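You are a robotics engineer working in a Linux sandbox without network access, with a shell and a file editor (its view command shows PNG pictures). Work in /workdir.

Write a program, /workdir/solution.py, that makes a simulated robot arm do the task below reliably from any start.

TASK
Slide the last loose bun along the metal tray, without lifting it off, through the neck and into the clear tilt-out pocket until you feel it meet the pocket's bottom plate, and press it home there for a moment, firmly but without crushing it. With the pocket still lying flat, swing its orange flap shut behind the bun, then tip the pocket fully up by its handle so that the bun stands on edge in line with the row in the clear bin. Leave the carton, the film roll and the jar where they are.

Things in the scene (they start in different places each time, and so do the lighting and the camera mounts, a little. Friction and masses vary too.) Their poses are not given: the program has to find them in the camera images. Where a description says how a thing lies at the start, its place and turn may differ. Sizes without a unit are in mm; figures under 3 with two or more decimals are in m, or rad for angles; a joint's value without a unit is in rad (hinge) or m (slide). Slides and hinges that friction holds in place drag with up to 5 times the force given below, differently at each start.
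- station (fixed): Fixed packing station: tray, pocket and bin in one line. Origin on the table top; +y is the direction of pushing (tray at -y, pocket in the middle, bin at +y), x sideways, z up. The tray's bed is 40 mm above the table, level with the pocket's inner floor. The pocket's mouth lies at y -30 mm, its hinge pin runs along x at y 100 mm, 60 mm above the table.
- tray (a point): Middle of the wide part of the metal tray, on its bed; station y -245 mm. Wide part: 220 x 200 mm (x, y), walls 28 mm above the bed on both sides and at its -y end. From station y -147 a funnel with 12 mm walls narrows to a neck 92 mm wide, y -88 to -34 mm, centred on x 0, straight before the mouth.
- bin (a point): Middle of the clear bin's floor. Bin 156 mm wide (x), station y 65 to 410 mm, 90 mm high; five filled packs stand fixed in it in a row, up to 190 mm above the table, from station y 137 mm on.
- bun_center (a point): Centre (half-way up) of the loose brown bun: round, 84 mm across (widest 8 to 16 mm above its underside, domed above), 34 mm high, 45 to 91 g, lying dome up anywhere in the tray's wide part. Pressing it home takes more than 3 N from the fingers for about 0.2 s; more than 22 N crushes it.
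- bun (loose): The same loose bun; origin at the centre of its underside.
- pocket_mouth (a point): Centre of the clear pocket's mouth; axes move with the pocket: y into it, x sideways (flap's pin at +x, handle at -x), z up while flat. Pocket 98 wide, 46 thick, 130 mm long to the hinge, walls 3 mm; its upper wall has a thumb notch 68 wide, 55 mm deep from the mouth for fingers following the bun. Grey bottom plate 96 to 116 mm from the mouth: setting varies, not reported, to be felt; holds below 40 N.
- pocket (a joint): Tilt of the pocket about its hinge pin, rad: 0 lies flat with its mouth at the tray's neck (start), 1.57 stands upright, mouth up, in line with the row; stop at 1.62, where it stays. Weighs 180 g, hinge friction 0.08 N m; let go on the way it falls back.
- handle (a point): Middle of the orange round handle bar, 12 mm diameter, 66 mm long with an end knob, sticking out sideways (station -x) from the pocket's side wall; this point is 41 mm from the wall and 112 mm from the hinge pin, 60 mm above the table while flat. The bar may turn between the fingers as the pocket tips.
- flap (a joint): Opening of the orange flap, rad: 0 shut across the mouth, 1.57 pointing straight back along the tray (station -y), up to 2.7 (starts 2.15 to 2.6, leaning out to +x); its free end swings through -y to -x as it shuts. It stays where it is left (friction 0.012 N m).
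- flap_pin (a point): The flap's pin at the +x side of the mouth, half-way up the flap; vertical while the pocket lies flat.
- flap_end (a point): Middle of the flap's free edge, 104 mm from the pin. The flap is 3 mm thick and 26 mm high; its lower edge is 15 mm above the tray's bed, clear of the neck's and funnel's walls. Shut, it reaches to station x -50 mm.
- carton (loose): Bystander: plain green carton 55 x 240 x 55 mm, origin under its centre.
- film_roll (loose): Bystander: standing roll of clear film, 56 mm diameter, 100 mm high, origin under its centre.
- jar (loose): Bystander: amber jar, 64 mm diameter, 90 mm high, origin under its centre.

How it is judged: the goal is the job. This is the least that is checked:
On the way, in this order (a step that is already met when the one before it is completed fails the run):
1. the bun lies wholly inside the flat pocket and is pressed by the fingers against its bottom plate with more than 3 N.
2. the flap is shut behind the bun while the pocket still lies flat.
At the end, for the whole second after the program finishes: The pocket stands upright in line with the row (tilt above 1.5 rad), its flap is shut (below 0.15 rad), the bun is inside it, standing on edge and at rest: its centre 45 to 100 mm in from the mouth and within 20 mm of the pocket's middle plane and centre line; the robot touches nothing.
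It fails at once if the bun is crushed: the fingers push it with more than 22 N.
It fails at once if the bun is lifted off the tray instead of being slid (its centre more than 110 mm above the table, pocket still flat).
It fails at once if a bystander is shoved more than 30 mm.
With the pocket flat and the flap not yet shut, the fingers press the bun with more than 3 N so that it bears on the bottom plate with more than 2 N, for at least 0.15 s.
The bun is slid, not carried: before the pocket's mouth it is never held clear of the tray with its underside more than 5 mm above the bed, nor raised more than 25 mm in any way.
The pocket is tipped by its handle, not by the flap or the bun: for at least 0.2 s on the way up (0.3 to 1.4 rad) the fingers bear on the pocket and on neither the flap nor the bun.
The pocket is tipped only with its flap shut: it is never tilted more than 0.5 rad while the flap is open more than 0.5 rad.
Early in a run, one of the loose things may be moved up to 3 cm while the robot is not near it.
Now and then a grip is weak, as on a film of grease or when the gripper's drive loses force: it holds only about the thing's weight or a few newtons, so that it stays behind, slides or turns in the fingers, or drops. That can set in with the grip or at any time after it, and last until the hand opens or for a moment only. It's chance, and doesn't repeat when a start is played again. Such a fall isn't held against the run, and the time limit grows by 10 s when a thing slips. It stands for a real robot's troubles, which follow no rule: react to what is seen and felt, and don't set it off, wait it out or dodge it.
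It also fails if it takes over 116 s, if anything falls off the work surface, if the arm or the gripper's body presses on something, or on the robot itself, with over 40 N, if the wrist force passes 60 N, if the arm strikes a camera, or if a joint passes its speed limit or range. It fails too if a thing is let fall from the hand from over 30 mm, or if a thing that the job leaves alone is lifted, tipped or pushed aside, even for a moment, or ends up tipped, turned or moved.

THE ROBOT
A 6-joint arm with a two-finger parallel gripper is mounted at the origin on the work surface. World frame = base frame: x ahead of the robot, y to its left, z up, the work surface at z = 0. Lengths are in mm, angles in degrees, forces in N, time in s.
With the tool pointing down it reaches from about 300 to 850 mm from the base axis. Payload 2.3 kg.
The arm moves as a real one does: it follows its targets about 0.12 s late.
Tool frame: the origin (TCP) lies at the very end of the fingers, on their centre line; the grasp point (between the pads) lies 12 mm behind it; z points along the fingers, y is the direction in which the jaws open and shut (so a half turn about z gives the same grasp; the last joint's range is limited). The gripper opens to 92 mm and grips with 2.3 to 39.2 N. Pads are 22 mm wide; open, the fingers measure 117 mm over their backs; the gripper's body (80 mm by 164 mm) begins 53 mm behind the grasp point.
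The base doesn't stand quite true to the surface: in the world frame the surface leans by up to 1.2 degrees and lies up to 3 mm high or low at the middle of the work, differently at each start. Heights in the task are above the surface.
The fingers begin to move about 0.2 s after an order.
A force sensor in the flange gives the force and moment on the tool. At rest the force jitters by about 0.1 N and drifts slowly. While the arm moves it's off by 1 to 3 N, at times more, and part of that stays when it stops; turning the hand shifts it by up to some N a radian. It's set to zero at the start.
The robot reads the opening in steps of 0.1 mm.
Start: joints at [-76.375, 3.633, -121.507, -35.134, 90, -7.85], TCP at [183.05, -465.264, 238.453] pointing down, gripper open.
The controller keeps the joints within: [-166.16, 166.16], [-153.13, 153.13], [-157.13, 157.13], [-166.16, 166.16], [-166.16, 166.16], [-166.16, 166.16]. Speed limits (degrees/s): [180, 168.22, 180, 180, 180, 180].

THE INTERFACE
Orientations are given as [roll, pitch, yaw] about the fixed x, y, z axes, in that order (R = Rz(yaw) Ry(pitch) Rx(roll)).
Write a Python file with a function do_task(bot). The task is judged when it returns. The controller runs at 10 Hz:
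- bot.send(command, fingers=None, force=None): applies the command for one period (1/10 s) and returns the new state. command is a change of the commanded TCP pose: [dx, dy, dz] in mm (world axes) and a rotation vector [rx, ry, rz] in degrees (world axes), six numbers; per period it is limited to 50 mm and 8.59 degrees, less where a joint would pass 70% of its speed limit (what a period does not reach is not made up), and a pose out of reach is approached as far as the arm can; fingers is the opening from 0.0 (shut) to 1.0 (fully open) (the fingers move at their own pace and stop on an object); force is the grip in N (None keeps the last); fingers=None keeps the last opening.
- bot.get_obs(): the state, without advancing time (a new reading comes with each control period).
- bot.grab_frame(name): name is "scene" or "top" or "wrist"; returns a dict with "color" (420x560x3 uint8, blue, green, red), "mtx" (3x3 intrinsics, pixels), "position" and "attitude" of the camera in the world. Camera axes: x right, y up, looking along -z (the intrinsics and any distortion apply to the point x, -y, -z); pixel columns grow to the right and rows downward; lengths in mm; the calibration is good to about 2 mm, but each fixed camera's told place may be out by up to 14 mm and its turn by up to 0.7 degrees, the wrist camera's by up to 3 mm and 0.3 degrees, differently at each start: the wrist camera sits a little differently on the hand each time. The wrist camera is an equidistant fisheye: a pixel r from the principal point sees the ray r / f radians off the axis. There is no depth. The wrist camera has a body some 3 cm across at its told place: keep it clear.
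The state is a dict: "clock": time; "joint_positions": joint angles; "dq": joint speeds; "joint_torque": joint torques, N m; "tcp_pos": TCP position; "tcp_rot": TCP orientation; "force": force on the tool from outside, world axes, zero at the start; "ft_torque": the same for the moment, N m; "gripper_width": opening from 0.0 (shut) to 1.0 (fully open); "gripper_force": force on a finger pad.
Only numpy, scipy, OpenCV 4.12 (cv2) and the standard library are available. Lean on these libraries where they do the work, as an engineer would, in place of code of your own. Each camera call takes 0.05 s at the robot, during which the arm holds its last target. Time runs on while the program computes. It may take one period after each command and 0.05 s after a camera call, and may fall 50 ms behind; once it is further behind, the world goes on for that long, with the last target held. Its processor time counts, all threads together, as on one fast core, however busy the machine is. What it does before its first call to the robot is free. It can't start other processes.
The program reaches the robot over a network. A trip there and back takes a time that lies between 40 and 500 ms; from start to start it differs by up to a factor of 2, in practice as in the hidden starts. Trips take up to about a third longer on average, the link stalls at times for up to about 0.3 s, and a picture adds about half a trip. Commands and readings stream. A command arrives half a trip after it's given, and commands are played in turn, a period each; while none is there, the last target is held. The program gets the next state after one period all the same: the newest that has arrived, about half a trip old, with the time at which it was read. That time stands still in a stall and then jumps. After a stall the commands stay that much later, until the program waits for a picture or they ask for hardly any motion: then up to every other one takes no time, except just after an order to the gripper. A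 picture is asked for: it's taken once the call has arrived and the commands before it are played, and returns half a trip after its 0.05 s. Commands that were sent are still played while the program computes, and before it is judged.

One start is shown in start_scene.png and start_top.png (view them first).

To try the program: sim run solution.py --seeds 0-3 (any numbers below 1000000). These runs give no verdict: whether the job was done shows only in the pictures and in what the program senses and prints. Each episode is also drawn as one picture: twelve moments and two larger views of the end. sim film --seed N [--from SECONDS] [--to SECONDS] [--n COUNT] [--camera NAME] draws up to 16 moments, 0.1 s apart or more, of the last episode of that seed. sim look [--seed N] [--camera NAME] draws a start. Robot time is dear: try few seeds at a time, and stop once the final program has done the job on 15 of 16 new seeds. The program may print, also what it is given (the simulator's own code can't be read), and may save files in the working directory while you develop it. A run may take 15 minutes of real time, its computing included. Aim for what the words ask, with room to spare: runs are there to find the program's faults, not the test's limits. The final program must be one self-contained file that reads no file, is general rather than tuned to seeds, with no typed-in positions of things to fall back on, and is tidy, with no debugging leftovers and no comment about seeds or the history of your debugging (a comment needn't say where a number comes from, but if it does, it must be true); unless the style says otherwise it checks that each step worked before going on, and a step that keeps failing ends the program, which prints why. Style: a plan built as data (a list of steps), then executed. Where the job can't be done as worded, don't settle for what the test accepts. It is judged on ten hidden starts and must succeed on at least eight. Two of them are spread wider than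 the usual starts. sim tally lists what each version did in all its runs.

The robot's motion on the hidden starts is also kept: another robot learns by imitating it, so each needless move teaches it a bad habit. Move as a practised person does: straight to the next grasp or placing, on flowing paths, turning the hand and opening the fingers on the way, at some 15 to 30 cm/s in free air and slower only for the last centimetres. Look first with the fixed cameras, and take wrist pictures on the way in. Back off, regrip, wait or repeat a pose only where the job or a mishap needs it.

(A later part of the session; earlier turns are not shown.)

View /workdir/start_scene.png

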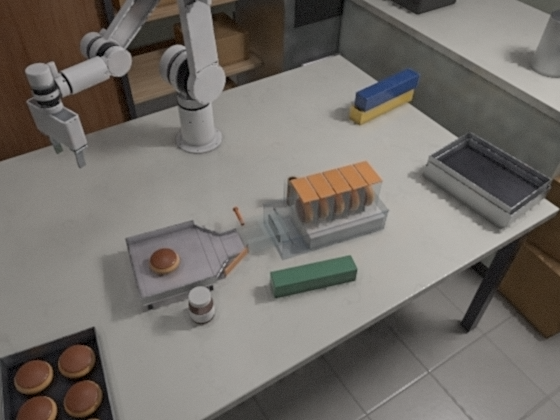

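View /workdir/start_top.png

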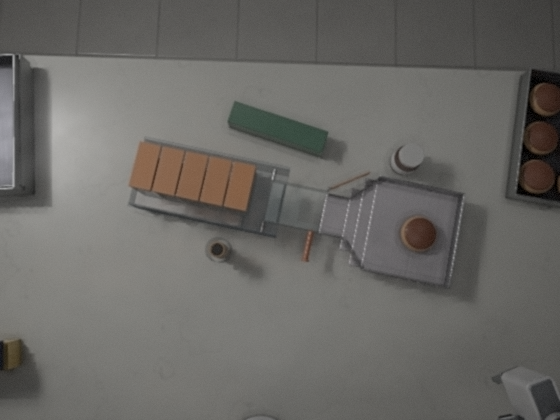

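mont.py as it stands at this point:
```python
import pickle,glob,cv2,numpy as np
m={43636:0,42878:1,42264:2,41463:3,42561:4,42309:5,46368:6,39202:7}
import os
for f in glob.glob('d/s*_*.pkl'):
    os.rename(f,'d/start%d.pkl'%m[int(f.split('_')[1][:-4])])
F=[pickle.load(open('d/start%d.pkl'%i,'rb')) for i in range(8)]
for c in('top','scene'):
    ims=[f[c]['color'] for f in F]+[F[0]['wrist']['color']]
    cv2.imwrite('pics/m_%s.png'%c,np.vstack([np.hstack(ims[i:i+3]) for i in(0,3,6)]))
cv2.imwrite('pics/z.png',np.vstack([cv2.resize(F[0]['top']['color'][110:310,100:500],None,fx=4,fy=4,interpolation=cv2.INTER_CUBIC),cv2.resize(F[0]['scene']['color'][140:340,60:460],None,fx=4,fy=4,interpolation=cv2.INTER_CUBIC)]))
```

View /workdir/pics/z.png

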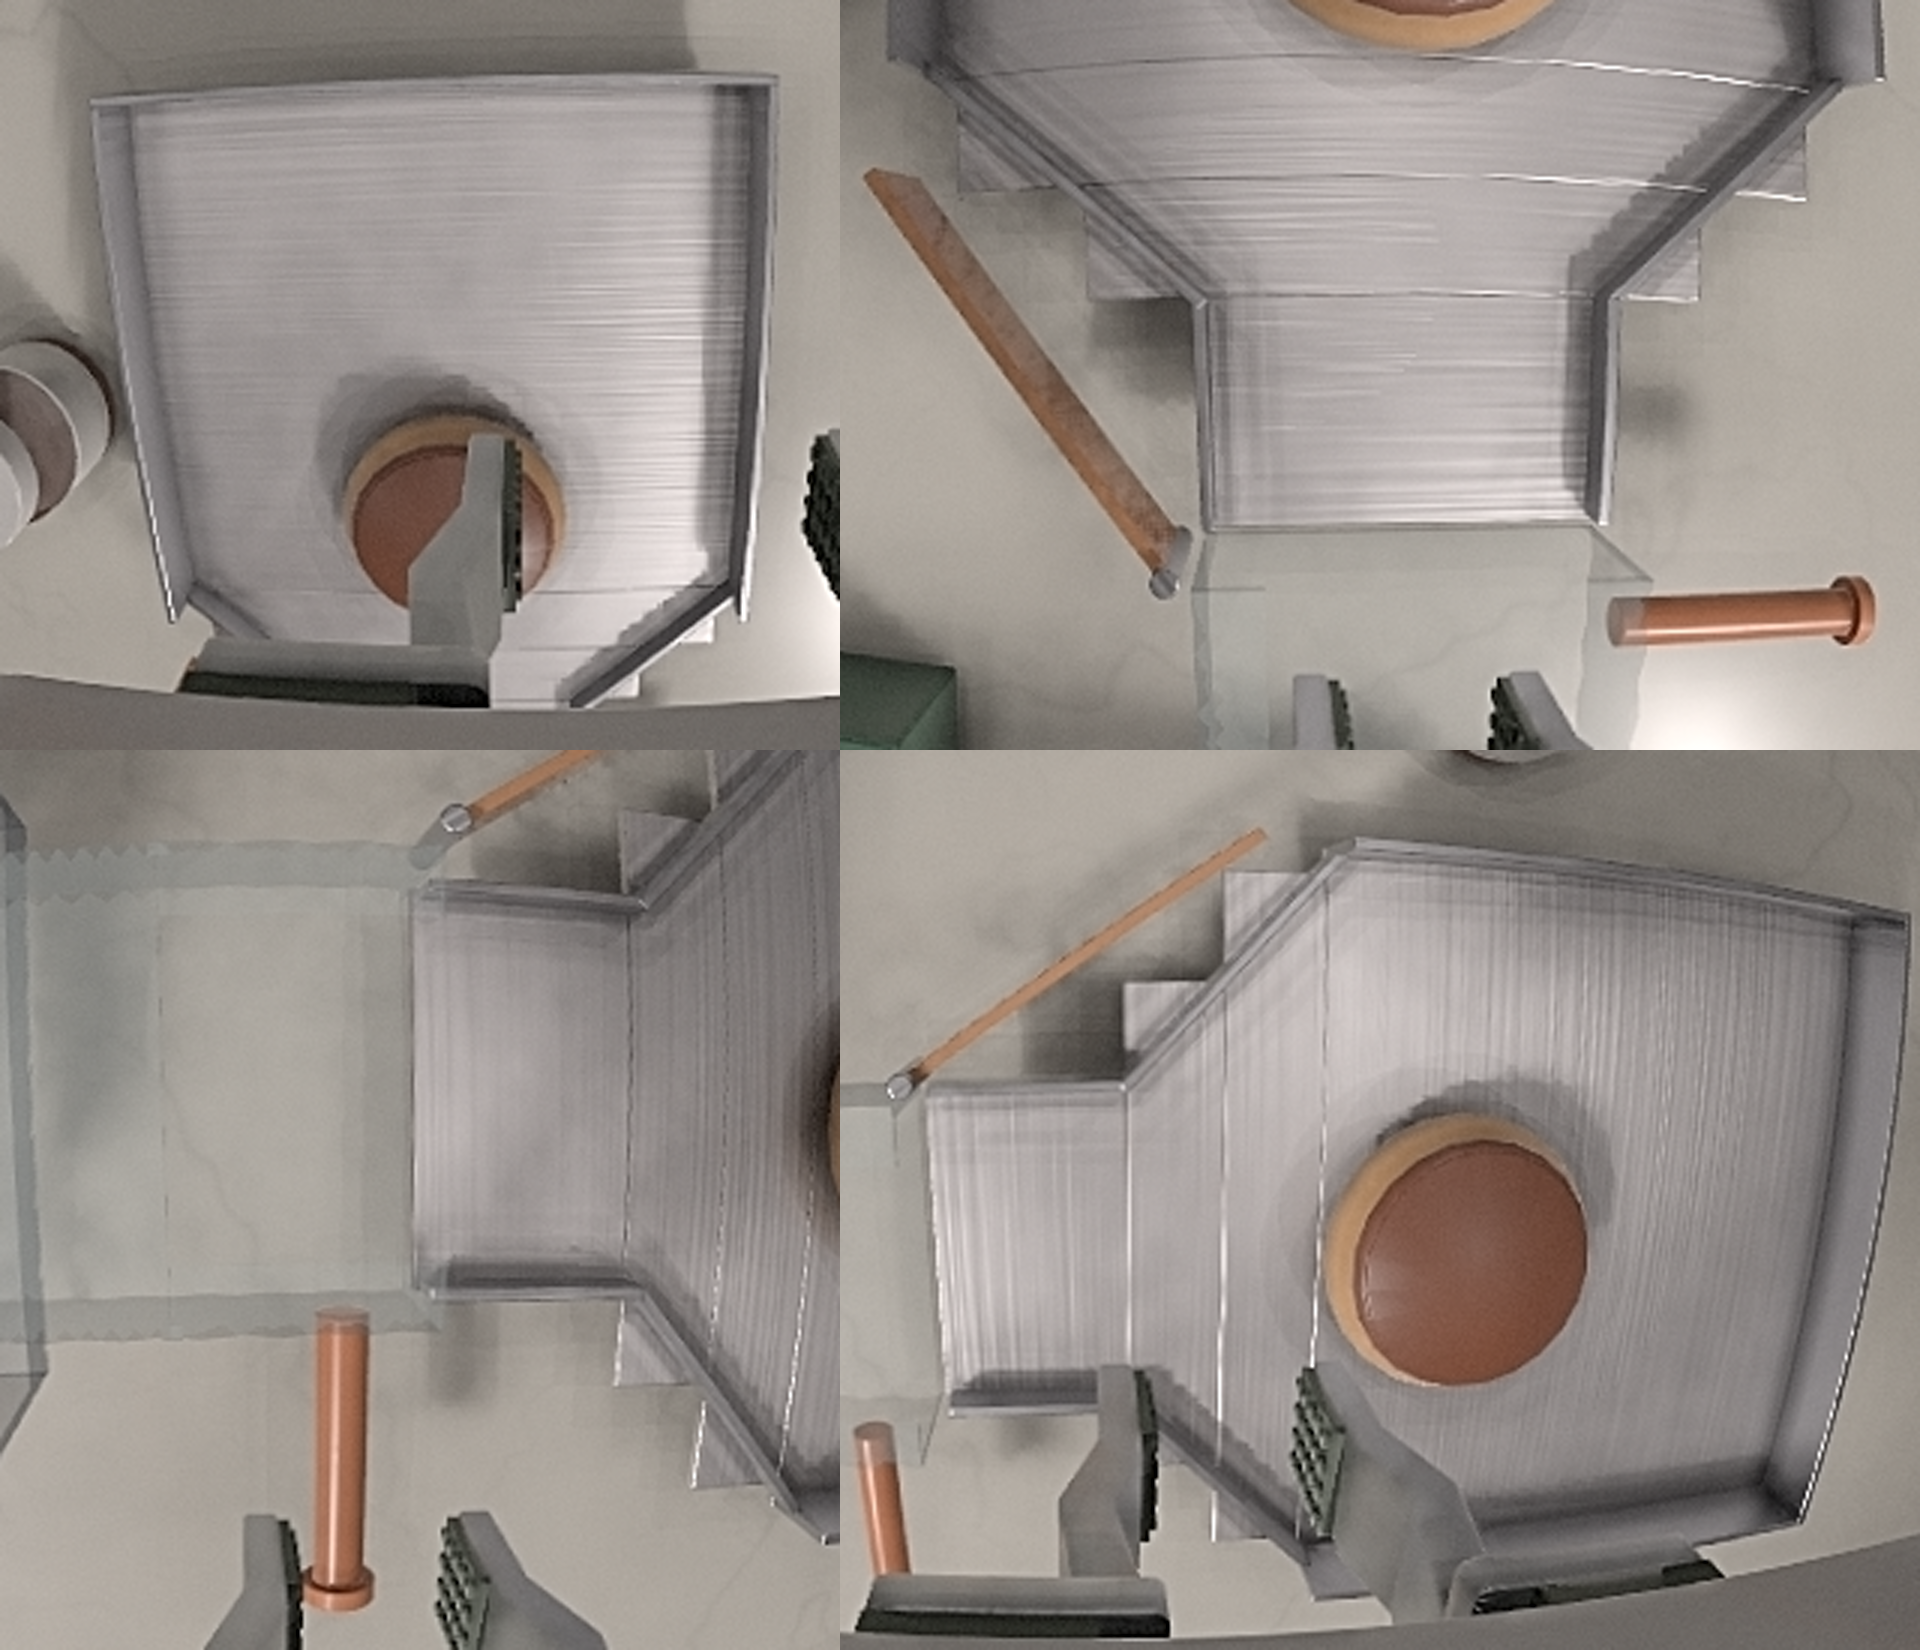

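```bash
cd /workdir; cat > vis.py <<'E'
"""Slide the bun into the tilt-out pocket, shut the flap and tip the pocket upright.

Lengths are in mm and angles in rad. Hand poses are (x, y, z, yaw) in the station's frame,
with the fingers square to the tray's bed.
"""
from collections import namedtuple

import cv2
import numpy as np
from scipy.interpolate import BSpline
from scipy.ndimage import gaussian_filter1d, maximum_filter1d
from scipy.optimize import least_squares
from scipy.spatial.transform import Rotation

# ---- The station and the bun, in the station's frame ----
BED, RIM, LOW_RIM, WALL = 40.0, 68.0, 52.0, 3.0
TRAY_X, TRAY_BACK, FUNNEL_Y = 110.0, -345.0, -147.0
NECK_X, NECK_Y, MOUTH_Y = 46.0, -88.0, -30.0
PLATE_Y = (MOUTH_Y + 96, MOUTH_Y + 116)
HINGE_Y, HINGE_Z, POCKET_STOP = 100.0, 60.0, 1.62
HANDLE_X, HANDLE_ARM, HANDLE_R = -90.0, 112.0, 6.0
FLAP_PIN, FLAP_Z = np.array([54.0, -33.0]), (55.0, 81.0)
ROW_X, ROW_Y, ROW_Z = 49.0, (137.0, 385.0), 191.0
BUN_R = 42.0
BUN_RINGS = ((42.0, 8.0), (42.0, 16.0), (36.0, 25.0))  # (radius, height) of its outline

# ---- The hand ----
JAW, PAD, FINGER = 92.0, 22.0, 12.5
PERIOD = 0.1


class StepFailed(Exception):
    """A step did not have its effect; the message says why."""


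# ======================================== Seeing ========================================

def unit(v):
    return v / np.linalg.norm(v, axis=-1, keepdims=True)


def place(pose, points):
    """Points of a frame with pose (shift, rotation vector), in its parent frame."""
    return np.asarray(points) @ cv2.Rodrigues(pose[3:])[0].T + pose[:3]


def unplace(pose, points):
    return (np.asarray(points) - pose[:3]) @ cv2.Rodrigues(pose[3:])[0]


class View:
    """One picture with its camera model. `error` is the camera's mounting error."""

    def __init__(self, name, frame, state):
        self.name = name
        self.focal, self.centre = frame["mtx"][0][0], np.asarray(frame["mtx"])[:2, 2]
        turn = Rotation.from_euler("xyz", frame["attitude"], degrees=True)
        self.pose = np.r_[frame["position"], (turn * Rotation.from_rotvec([np.pi, 0, 0])).as_rotvec()]
        blue, green, red = cv2.split(frame["color"].astype(np.float32))
        total = blue + green + red + 30
        self.grey = cv2.log(total)
        # Orange and brown are red beyond the tint of the light.
        tint = np.median((red[::8, ::8] + 1) / (blue[::8, ::8] + green[::8, ::8] + 2))
        self.orange = red - (blue + green) * tint
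        self.warmth = 3 * self.orange / total
        self.free = np.zeros(total.shape, np.float32)
        self.free[3:-3, 3:-3] = 1
        if name == "wrist":
            self._mask_hand(state)

    def _mask_hand(self, state):
        tool = np.r_[state["tcp_pos"], Rotation.from_euler("xyz", state["tcp_rot"], degrees=True).as_rotvec()]
        half = state["gripper_width"] * JAW / 2
        for side in (-1, 1):
            finger = [(x, side * (half + y), z) for x in (-14, 14)
                      for y, z in ((-3, 3), (11, 3), (-3, -70), (24, -70))]
            cv2.fillConvexPoly(self.free, cv2.convexHull(np.int32(self.project(place(tool, finger)))), 0)
        body = self.project(place(tool, [(14, y, -54) for y in np.linspace(-130, 130, 15)]))
        height, width = self.free.shape
        below = [(body[-1, 0], height), (body[0, 0], height)]
        cv2.fillPoly(self.free, [np.int32(np.r_[body, below])], 0)

    def project(self, points, error=np.zeros(6)):
        q = unplace(error, unplace(self.pose, points))
        if self.name == "wrist":
            r = np.linalg.norm(q[..., :2], axis=-1, keepdims=True) + 1e-9
            return self.centre + self.focal * q[..., :2] * np.arctan2(r, q[..., 2:]) / r
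        return self.centre + self.focal * q[..., :2] / q[..., 2:]

    def on_level(self, pixels, z):
        """World x, y at height z that a fixed camera's pixels show."""
        rays = place(self.pose, np.c_[(pixels - self.centre) / self.focal, np.ones(len(pixels))]) - self.pose[:3]
        return (self.pose[:3] + rays * (z - self.pose[2]) / rays[:, 2:])[:, :2]


def sample(image, pixels):
    grid = np.float32(pixels).reshape(len(pixels), -1, 2)
    return cv2.remap(image, grid, None, cv2.INTER_LINEAR, borderMode=cv2.BORDER_REPLICATE).reshape(pixels.shape[:-1])


def model_edges(eye, metal, handle):
    """The station's edges as seen from `eye`, in short pieces: their ends, and which are orange.

    An orange edge runs with the orange on its left, seen from above.
    """
    corners = [(ROW_X, ROW_Y[0]), (ROW_X, ROW_Y[1]), (-ROW_X, ROW_Y[1]), (-ROW_X, ROW_Y[0])]
    edges = [((*corners[i - 1], ROW_Z), (*corners[i], ROW_Z), True) for i in range(4)]
    if handle:
        middle, along = handle_point(0.0), np.array([22.0, 0, 0])
        across = HANDLE_R * unit(np.cross(along, eye - middle))
        middle = middle + (5, 0, 0)
        edges += [(middle + s * (across - along), middle + s * (across + along), True) for s in (-1, 1)]
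    if metal:
        x, back = TRAY_X + WALL, TRAY_BACK - WALL
        edges.append(((-x, back, RIM), (x, back, RIM), False))
        edges.append(((-40, MOUTH_Y - 1, BED), (40, MOUTH_Y - 1, BED), False))
        for s in (-1, 1):
            walls = [((s * TRAY_X, TRAY_BACK), (s * TRAY_X, FUNNEL_Y), RIM),
                     ((s * TRAY_X, FUNNEL_Y), (s * NECK_X, NECK_Y), LOW_RIM),
                     ((s * NECK_X, NECK_Y), (s * NECK_X, MOUTH_Y - 4), LOW_RIM)]
            for a, b, top in walls:
                a, b = np.array(a), np.array(b)
                out = s * unit(b - a)[::-1] * (1, -1)
                edges.append(((*(a + WALL * out), top), (*(b + WALL * out), top), False))
                if (eye[:2] - a) @ out < -20:
                    edges.append(((*a, BED), (*b, BED), False))
    ends, orange = [], []
    for a, b, is_orange in edges:
        cuts = np.linspace(a, b, 1 + max(2, round(np.linalg.norm(np.subtract(b, a)) / 25)))
        ends += zip(cuts[:-1], cuts[1:])
        orange += [is_orange] * (len(cuts) - 1)
    return np.array(ends), np.array(orange)


def handle_point(tilt):
    return np.array([HANDLE_X, HINGE_Y - HANDLE_ARM * np.cos(tilt), HINGE_Z + HANDLE_ARM * np.sin(tilt)])


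Match = namedtuple("Match", "view points normals offsets")


class Station:
    """The station's pose and the cameras' mounting errors, fitted to the edges in all pictures."""

    SLOTS = {"top": slice(6, 12), "scene": slice(12, 18), "wrist": slice(18, 24)}
    SPREAD = np.r_[100, 100, 2.5, 0.01, 0.01, 1, np.repeat([7, 0.006, 7, 0.006, 1.2, 0.0025], 3)]
    EDGE_NOISE = 0.8  # pixels

    def __init__(self, top):
        """Start from the row of orange packs in the top picture."""
        mask = cv2.morphologyEx(np.uint8(top.warmth > 0.2), cv2.MORPH_CLOSE, np.ones((5, 5)))
        mask = cv2.morphologyEx(mask, cv2.MORPH_OPEN, np.ones((15, 15)))
        outlines = cv2.findContours(mask, cv2.RETR_EXTERNAL, cv2.CHAIN_APPROX_SIMPLE)[0]
        boxes = [cv2.minAreaRect(np.float32(top.on_level(c[:, 0], ROW_Z))) for c in outlines]
        misfit = [abs(min(b[1]) - 2 * ROW_X) + abs(max(b[1]) - np.ptp(ROW_Y)) for b in boxes]
        if min(misfit, default=np.inf) > 90:
            raise StepFailed("the row of packs is not in the top picture")
        middle, size, angle = boxes[np.argmin(misfit)]
        guesses = []
        for yaw in np.radians(angle + 90 * (size[0] > size[1])) + np.array([0, -np.pi]):
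            origin = middle - (ROW_Y[0] + max(size) / 2) * np.array([-np.sin(yaw), np.cos(yaw)])
            guesses.append(np.r_[origin, 0, 0, 0, yaw])
        # The pocket is at that end of the row where the handle shows.
        patch = handle_point(0.0) + np.mgrid[-30:31:2, -24:25:2, 0:1].reshape(3, -1).T
        pose = max(guesses, key=lambda g: np.sum(sample(top.free * (top.warmth > 0.15), top.project(place(g, patch)))))
        self.prior = np.r_[pose, np.zeros(18)]
        self.x = self.prior.copy()
        self.matches = []

    @property
    def pose(self):
        return self.x[:6]

    def pixels(self, view, points, x=None):
        x = self.x if x is None else x
        return view.project(place(x[:6], points), x[self.SLOTS[view.name]])

    def _linearise(self, view, points, normals):
        """Where the points show along their edge normals, and how that changes with the unknowns."""
        at = np.sum(self.pixels(view, points) * normals, axis=1)
        slope = np.zeros((len(points), len(self.x)))
        for i in np.r_[0:6, self.SLOTS[view.name]]:
            x = self.x.copy()
            x[i] += 1e-5
            slope[:, i] = (np.sum(self.pixels(view, points, x) * normals, axis=1) - at) / 1e-5
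        return at, slope

    def add(self, view, reach, handle=True):
        """Find the model's edges within `reach` mm of where they are expected and fit again.

        Returns the share of the edges in sight that agree with the fit.
        """
        eye = unplace(self.pose, view.pose[:3])
        ends, orange = model_edges(eye, view.name == "wrist", handle)
        lines = self.pixels(view, np.linspace(ends[:, 0], ends[:, 1], 13, axis=1)[:, 1:-1])
        shown = (sample(view.free, lines).min(axis=1) > 0.99) & (orange | (sample(view.warmth, lines).max(axis=1) < 0.2))
        if shown.sum() < 6:
            return 0.0
        points, lines, orange = ends[shown].mean(axis=1), lines[shown], orange[shown]
        normals = unit(lines[:, -1] - lines[:, 0])[:, ::-1] * (1, -1)
        at, slope = self._linearise(view, points, normals)

        # Edge strength across each piece, every half pixel.
        half = int(2 * (1.5 * reach * np.linalg.norm(slope[:, :3], axis=1).max() + 6))
        steps = np.arange(-half, half + 1) / 2
        strips = lines[:, :, None] + steps[:, None] * normals[:, None, None]
        profile = np.where(orange[:, None], sample(view.orange, strips).mean(axis=1) / 100,
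                           sample(view.grey, strips).mean(axis=1))
        rise = gaussian_filter1d(profile, 1.4, axis=1, order=1)
        rise = np.where(orange[:, None], np.maximum(rise, 0), np.abs(rise))
        strength = rise / (rise + 0.03) * sample(view.free, strips[:, 5])

        # The shift of the whole model that meets the most edges.
        rows = np.arange(len(points))
        spacing = max(1.0, reach / 14)
        span, depth = np.arange(-reach, reach + 0.1, spacing), np.linspace(-1, 1, 5) * min(6, reach / 2)
        shifts = np.stack(np.meshgrid(span, span, depth), axis=-1).reshape(-1, 3)
        moved = shifts @ slope[:, :3].T
        widened = gaussian_filter1d(maximum_filter1d(strength, 3, axis=1), 1.5, axis=1)
        score = widened[rows, np.clip(np.int32(2 * moved + half + 0.5), 0, 2 * half)].sum(axis=1)
        expected = moved[np.argmax(score)]

        # Pick each piece's edge and fit all pictures together, in turn.
        peaks = strength * (strength == maximum_filter1d(strength, 3, axis=1))
        earlier = [self._linearise(m.view, m.points, m.normals) for m in self.matches]
        slopes = np.vstack([slope] + [s for _, s in earlier])
        gaps = [m.offsets - a for m, (a, _) in zip(self.matches, earlier)]
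        change = np.zeros(len(self.x))
        for window in (2.5, 2.5, 2.0, 1.5, 1.2, 1.0):
            k = np.argmax((peaks / (1 + ((steps - expected[:, None]) / window) ** 2))[:, 1:-1], axis=1) + 1
            before, top, after = rise[rows, k - 1], rise[rows, k], rise[rows, k + 1]
            found = steps[k] + np.clip(0.25 * (after - before) / np.maximum(2 * top - before - after, 1e-9), -0.5, 0.5)
            clear = strength[rows, k] > 0.2
            wanted = np.concatenate([found] + gaps)
            miss = wanted - slopes @ change
            miss[rows] = found - expected
            weight = 1 / (1 + (2 * miss / window) ** 2) / self.EDGE_NOISE ** 2
            weight[rows] *= clear
            change = np.linalg.solve(slopes.T * weight @ slopes + np.diag(self.SPREAD ** -2.0),
                                     slopes.T * weight @ wanted + (self.prior - self.x) / self.SPREAD ** 2)
            expected = slope @ change
        agree = clear & (np.abs(found - expected) < 1.2)
        if agree.mean() >= 0.5:
            self.x = self.x + change
            self.matches.append(Match(view, points[agree], normals[agree], (at + found)[agree]))
        return agree.mean()
E
cat > t2.py <<'E'
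from vis import *
import pickle,time,sys
np.set_printoptions(precision=2,suppress=True,linewidth=160)
def draw(S,v,f,Z=2):
    im=cv2.resize(np.uint8(f['color']*(0.6+0.4*v.free[...,None])),None,fx=Z,fy=Z,interpolation=cv2.INTER_CUBIC)
    e,o=model_edges(unplace(S.pose,v.pose[:3]),True,True)
    for p in S.pixels(v,np.r_[e.reshape(-1,3),[[*FLAP_PIN,83],[*FLAP_PIN,68],[-49,-12,60],[-115,-12,60]]]):cv2.circle(im,np.int32(np.round((p+.5)*Z-.5)).tolist(),1,(255,0,0),-1)
    for m in S.matches:
        if m.view is v:
            for p in S.pixels(v,m.points):cv2.circle(im,np.int32(np.round((p+.5)*Z-.5)).tolist(),2,(0,255,0),-1)
    return im
KEY=[(0,-280,40),(0,0,40),(-90,100,172)]
if __name__=='__main__':
  for fn in('sv535','sv578'):
    F=pickle.load(open('d/%s.pkl'%fn,'rb'))
    fs=[F['top'],F['scene']]+F['W']
    V=[View('top',F['top'],None),View('scene',F['scene'],None)]+[View('wrist',w,w['obs']) for w in F['W']]
    S=Station(V[0])
    for i,v in enumerate(V):
        t=time.process_time();a=S.add(v,[10,40,28][i] if i<3 else 6);print(i,'%.2f %.3fs'%(a,time.process_time()-t),place(S.pose,KEY).ravel(),np.degrees(S.pose[3:]))
    print(S.x[6:].reshape(3,6)*[1,1,1,57,57,57])
    res={}
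    for m in S.matches:
        a,s=S._linearise(m.view,m.points,m.normals);g=s[:,:3]@cv2.Rodrigues(S.pose[3:])[0]
        for p,r,gg in zip(m.points,m.offsets-a,g):
            key=(m.view.name,round(p[2]),'x%d'%p[0] if abs(p[0]) in(46,49,110,113) else 'y%d'%p[1] if p[1] in(-348,-31,137,385) else 'h%d'%(p[1]>-12) if p[1]>-25 else 'f%d'%np.sign(p[0]))
            res.setdefault(key,[]).append(r*gg[:2]/(gg[:2]@gg[:2]))
    for k in sorted(res):print(k,len(res[k]),np.mean(res[k],0),np.std(res[k],0))
  I=[draw(S,V[i],fs[i]) for i in(1,2,5,9)]
  cv2.imwrite('pics/z.png',np.vstack([np.hstack(I[:2]),np.hstack(I[2:])]))
E
OMP_NUM_THREADS=1 python3 t2.py
```

View /workdir/pics/z.png

```text
0 1.00 0.004s [ 588.61 -296.69   37.35  533.7   -22.13   39.79  426.09   57.15  172.67] [ 0.5   0.06 11.31]
1 0.94 0.005s [ 594.09 -301.29   37.03  539.11  -26.75   39.45  432.08   52.62  172.74] [ 0.47  0.32 11.33]
2 0.95 0.008s [ 599.6  -307.33   35.45  543.62  -32.99   38.1   435.81   45.78  171.13] [ 0.54  0.11 11.53]
3 0.86 0.005s [ 598.46 -308.49   36.96  544.11  -33.82   38.73  437.93   46.25  172.3 ] [ 0.3   0.63 11.19]
4 0.88 0.006s [ 598.5  -308.37   37.07  543.6   -33.82   39.    437.67   46.04  172.89] [ 0.32  0.81 11.31]
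5 0.78 0.006s [ 598.36 -308.52   36.81  542.75  -34.1    38.97  436.11   45.27  172.58] [ 0.39  0.58 11.46]
6 0.93 0.006s [ 596.98 -311.28   36.8   541.51  -36.84   38.55  435.28   42.87  172.3 ] [ 0.28  0.76 11.43]
7 0.74 0.007s [ 597.5  -310.9    37.45  541.45  -36.57   38.68  435.59   43.26  172.64] [ 0.15  1.   11.55]
8 0.87 0.007s [ 597.79 -310.73   37.84  541.37  -36.47   38.52  435.41   43.49  172.31] [ 0.04  1.01 11.63]
9 0.91 0.009s [ 597.61 -310.64   37.64  541.14  -36.39   39.05  435.29   43.22  173.14] [ 0.18  1.05 11.64]
[[ 6.94 -5.24 -0.19  0.27  0.5  -0.18]
 [-2.17 -1.99 -0.66  0.14 -0.09 -0.08]
 [ 2.37 -1.1  -0.48  0.15  0.03 -0.08]]
('scene', 57, 'h0') 2 [ 0.01 -0.56] [0.   0.17]
('scene', 63, 'h1') 2 [-0.02  1.69] [0.   0.13]
('scene', 191, 'x-49') 10 [-0.47  0.  ] [1.16 0.01]
('scene', 191, 'x49') 10 [ 0.39 -0.  ] [0.85 0.  ]
('scene', 191, 'y137') 2 [ 0.03 -1.44] [0.05 2.88]
('scene', 191, 'y385') 4 [ 0.01 -0.61] [0.02 0.92]
('top', 60, 'h0') 2 [0.   0.69] [0.   0.08]
('top', 60, 'h1') 2 [0.  1.2] [0.   0.06]
('top', 191, 'x-49') 10 [ 0.01 -0.  ] [0.22 0.  ]
('top', 191, 'x49') 10 [-0.04 -0.  ] [0.27 0.  ]
('top', 191, 'y137') 4 [ 0.   -1.01] [0.   0.11]
('top', 191, 'y385') 4 [-0.    0.22] [0.  0.1]
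('wrist', 40, 'f-1') 5 [-0.24  0.26] [0.29 0.31]
('wrist', 40, 'f1') 3 [-0.24 -0.26] [0.6  0.64]
('wrist', 40, 'x-110') 31 [ 0.25 -0.  ] [0.9  0.01]
('wrist', 40, 'x-46') 4 [-0.42  0.  ] [0.53 0.  ]
('wrist', 40, 'x110') 30 [-0.24  0.  ] [0.71 0.  ]
('wrist', 40, 'x46') 8 [-0.52  0.  ] [0.73 0.  ]
('wrist', 40, 'y-31') 14 [-0.   -0.25] [0.   0.49]
('wrist', 52, 'f-1') 13 [-0.31  0.34] [0.36 0.39]
('wrist', 52, 'f1') 11 [-0.22 -0.23] [0.44 0.48]
('wrist', 52, 'x-49') 7 [ 0.27 -0.  ] [0.48 0.  ]
('wrist', 52, 'x49') 6 [0.24 0.  ] [0.69 0.  ]
('wrist', 58, 'h0') 2 [-0.   -0.14] [0.   0.01]
('wrist', 58, 'h1') 2 [0.   0.11] [0.   0.01]
('wrist', 59, 'h0') 1 [0.  0.2] [0. 0.]
('wrist', 59, 'h1') 2 [-0.   -0.27] [0.   0.02]
('wrist', 61, 'h0') 2 [-0.   -0.02] [0. 0.]
('wrist', 61, 'h1') 1 [-0.   -0.06] [0. 0.]
('wrist', 62, 'h0') 2 [0.   0.49] [0.   0.03]
('wrist', 62, 'h1') 2 [-0.   -0.17] [0.   0.04]
('wrist', 68, 'x-113') 30 [ 0.35 -0.  ] [0.64 0.  ]
('wrist', 68, 'x113') 26 [-0.33 -0.  ] [0.77 0.  ]
('wrist', 68, 'y-348') 25 [-0.   -0.59] [0.01 1.18]
('wrist', 191, 'x-49') 10 [-0.13  0.  ] [0.29 0.  ]
('wrist', 191, 'x49') 9 [ 0.34 -0.  ] [0.47 0.  ]
('wrist', 191, 'y137') 4 [0.   0.28] [0.   0.09]
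0 1.00 0.003s [ 515.75 -316.97   38.03  577.17  -43.8    40.72  511.07   72.25  173.71] [  0.55  -0.04 -12.67]
1 0.81 0.005s [ 512.96 -316.13   36.56  574.18  -42.95   41.53  508.68   71.79  175.95] [  1.06   0.32 -12.63]
2 0.97 0.008s [ 512.5  -312.31   39.86  570.33  -38.36   42.39  503.52   76.72  175.87] [  0.55   0.32 -11.92]
3 1.00 0.005s [ 511.81 -312.85   39.49  570.32  -39.05   42.23  503.83   76.08  175.82] [  0.6    0.33 -12.06]
4 0.91 0.006s [ 511.96 -312.93   39.5   570.99  -39.24   42.11  504.44   76.15  175.46] [  0.56   0.21 -12.17]
5 0.81 0.006s [ 512.   -313.14   39.69  570.89  -39.41   41.78  504.57   76.13  175.11] [  0.47   0.33 -12.14]
6 0.87 0.006s [ 513.88 -314.2    39.55  572.8   -40.48   41.92  506.38   74.95  175.29] [  0.52   0.28 -12.15]
7 0.86 0.007s [ 513.61 -313.84   39.2   572.51  -40.12   42.44  506.25   74.85  176.3 ] [  0.71   0.38 -12.14]
8 0.74 0.008s [ 513.65 -313.97   39.03  572.5   -40.25   42.63  506.08   74.57  176.53] [  0.78   0.32 -12.13]
9 0.88 0.010s [ 513.64 -313.52   39.13  571.47  -39.58   42.41  502.85   75.53  174.94] [  0.63  -0.47 -11.92]
[[-1.83  5.45  2.26 -0.26  0.07 -0.42]
 [-0.41  4.33  5.65 -0.43 -0.07  0.06]
 [-2.4  -0.49  0.13  0.01  0.05  0.27]]
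('scene', 58, 'h0') 2 [-0.02 -1.23] [0.   0.02]
('scene', 62, 'h1') 2 [0.02 0.9 ] [0.01 0.72]
('scene', 191, 'x-49') 10 [-1.32  0.02] [0.8  0.01]
('scene', 191, 'x49') 7 [ 3.73 -0.05] [1.43 0.02]
('scene', 191, 'y137') 2 [-0.09 -4.48] [0.01 0.38]
('scene', 191, 'y385') 3 [0.03 1.18] [0.01 0.29]
('top', 60, 'h0') 2 [-0.   -0.06] [0.  0.1]
('top', 60, 'h1') 2 [0.01 0.66] [0.   0.02]
('top', 191, 'x-49') 10 [ 0.17 -0.  ] [0.45 0.01]
('top', 191, 'x49') 10 [-0.1  0. ] [0.33 0.  ]
('top', 191, 'y137') 4 [-0.03 -1.98] [0.   0.29]
('top', 191, 'y385') 4 [0.01 0.6 ] [0.01 0.46]
('wrist', 40, 'f-1') 6 [ 0.36 -0.4 ] [0.25 0.27]
('wrist', 40, 'f1') 2 [0.16 0.17] [0.24 0.25]
('wrist', 40, 'x-110') 38 [-0.18  0.  ] [0.62 0.  ]
('wrist', 40, 'x-46') 7 [ 0.83 -0.  ] [0.37 0.  ]
('wrist', 40, 'x110') 32 [-0.38  0.  ] [0.73 0.01]
('wrist', 40, 'x46') 4 [ 0.73 -0.  ] [0.23 0.  ]
('wrist', 40, 'y-31') 13 [-0.   -0.18] [0.   0.64]
('wrist', 52, 'f-1') 13 [ 0.34 -0.37] [0.39 0.42]
('wrist', 52, 'f1') 12 [0.01 0.01] [0.26 0.28]
('wrist', 52, 'x-49') 9 [ 0.63 -0.  ] [0.53 0.  ]
('wrist', 52, 'x49') 3 [ 0.58 -0.  ] [0.6 0. ]
('wrist', 58, 'h0') 2 [0.01 0.71] [0.   0.05]
('wrist', 58, 'h1') 2 [-0.    1.14] [0.   0.07]
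('wrist', 59, 'h1') 1 [-0.    0.34] [0. 0.]
('wrist', 62, 'h0') 2 [-0.    1.17] [0.   0.05]
('wrist', 62, 'h1') 2 [0.01 0.52] [0.   0.03]
('wrist', 68, 'x-113') 34 [-0.01  0.  ] [0.57 0.  ]
('wrist', 68, 'x113') 18 [ 0.3 -0. ] [0.44 0.01]
('wrist', 68, 'y-348') 32 [-0.    0.41] [0.01 0.58]
('wrist', 191, 'x-49') 10 [-0.08 -0.  ] [0.14 0.  ]
('wrist', 191, 'x49') 9 [-0.25 -0.  ] [0.11 0.  ]
('wrist', 191, 'y137') 4 [-0.   -0.02] [0.   0.03]
```

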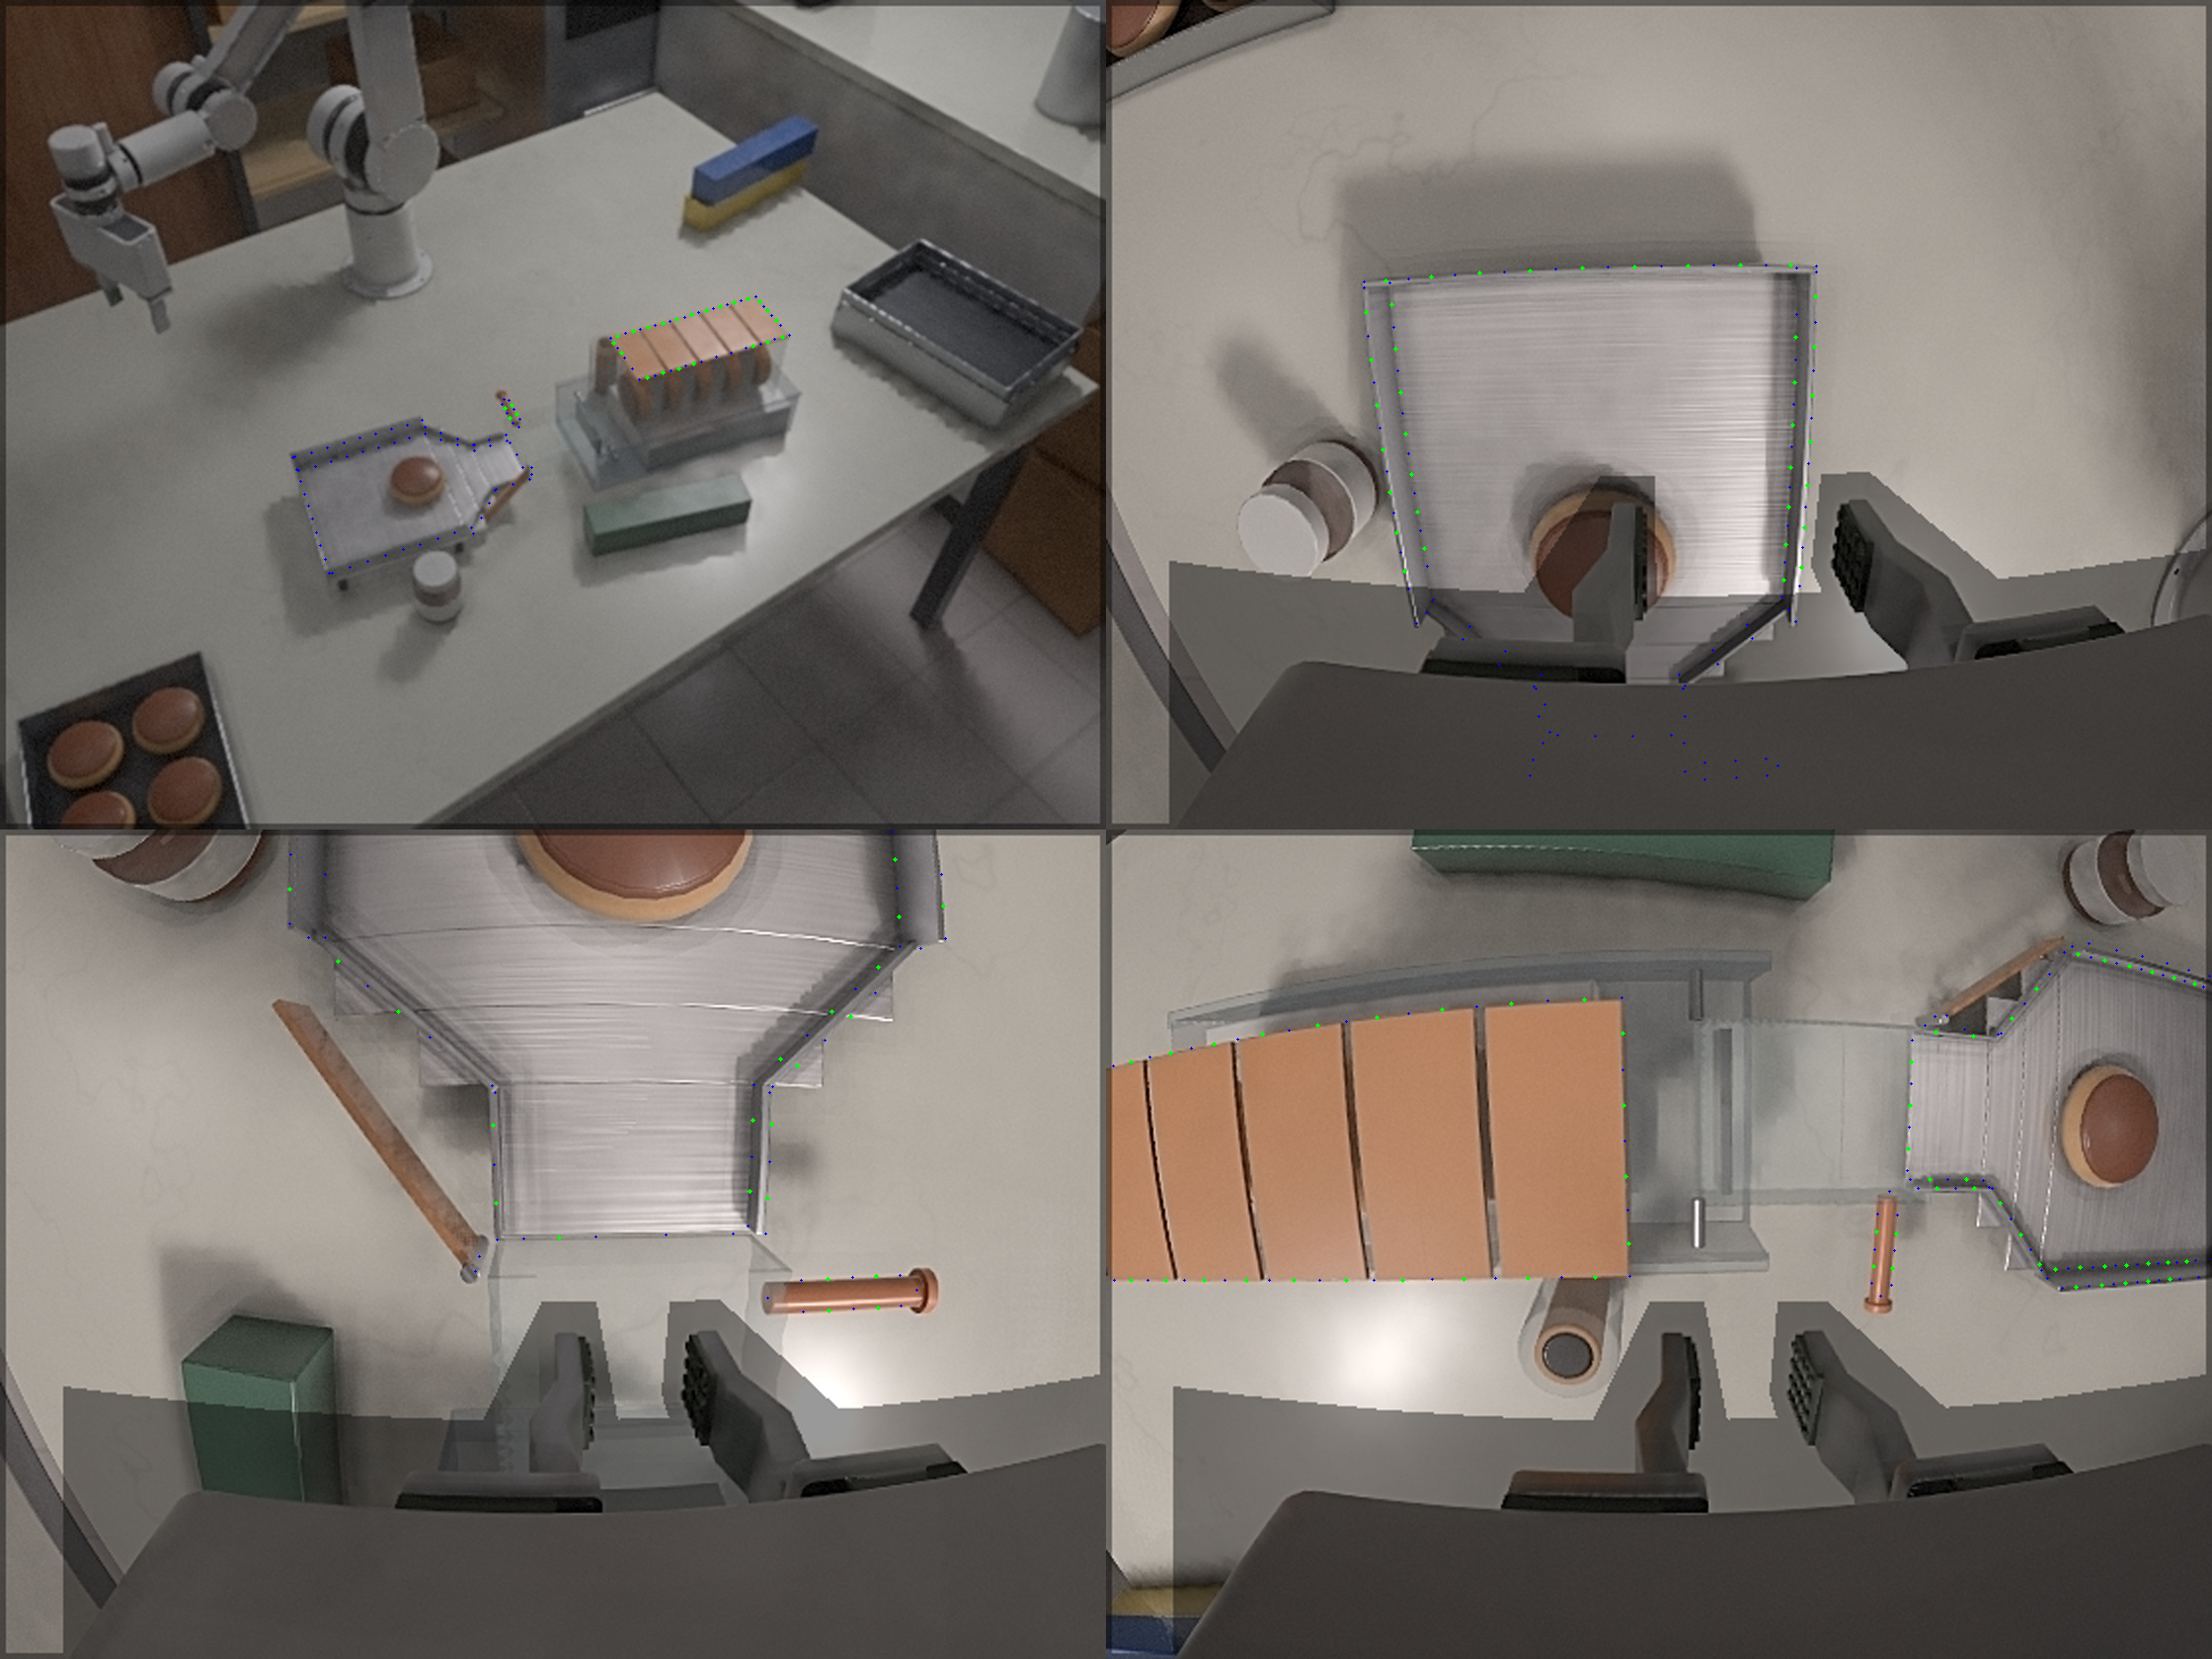

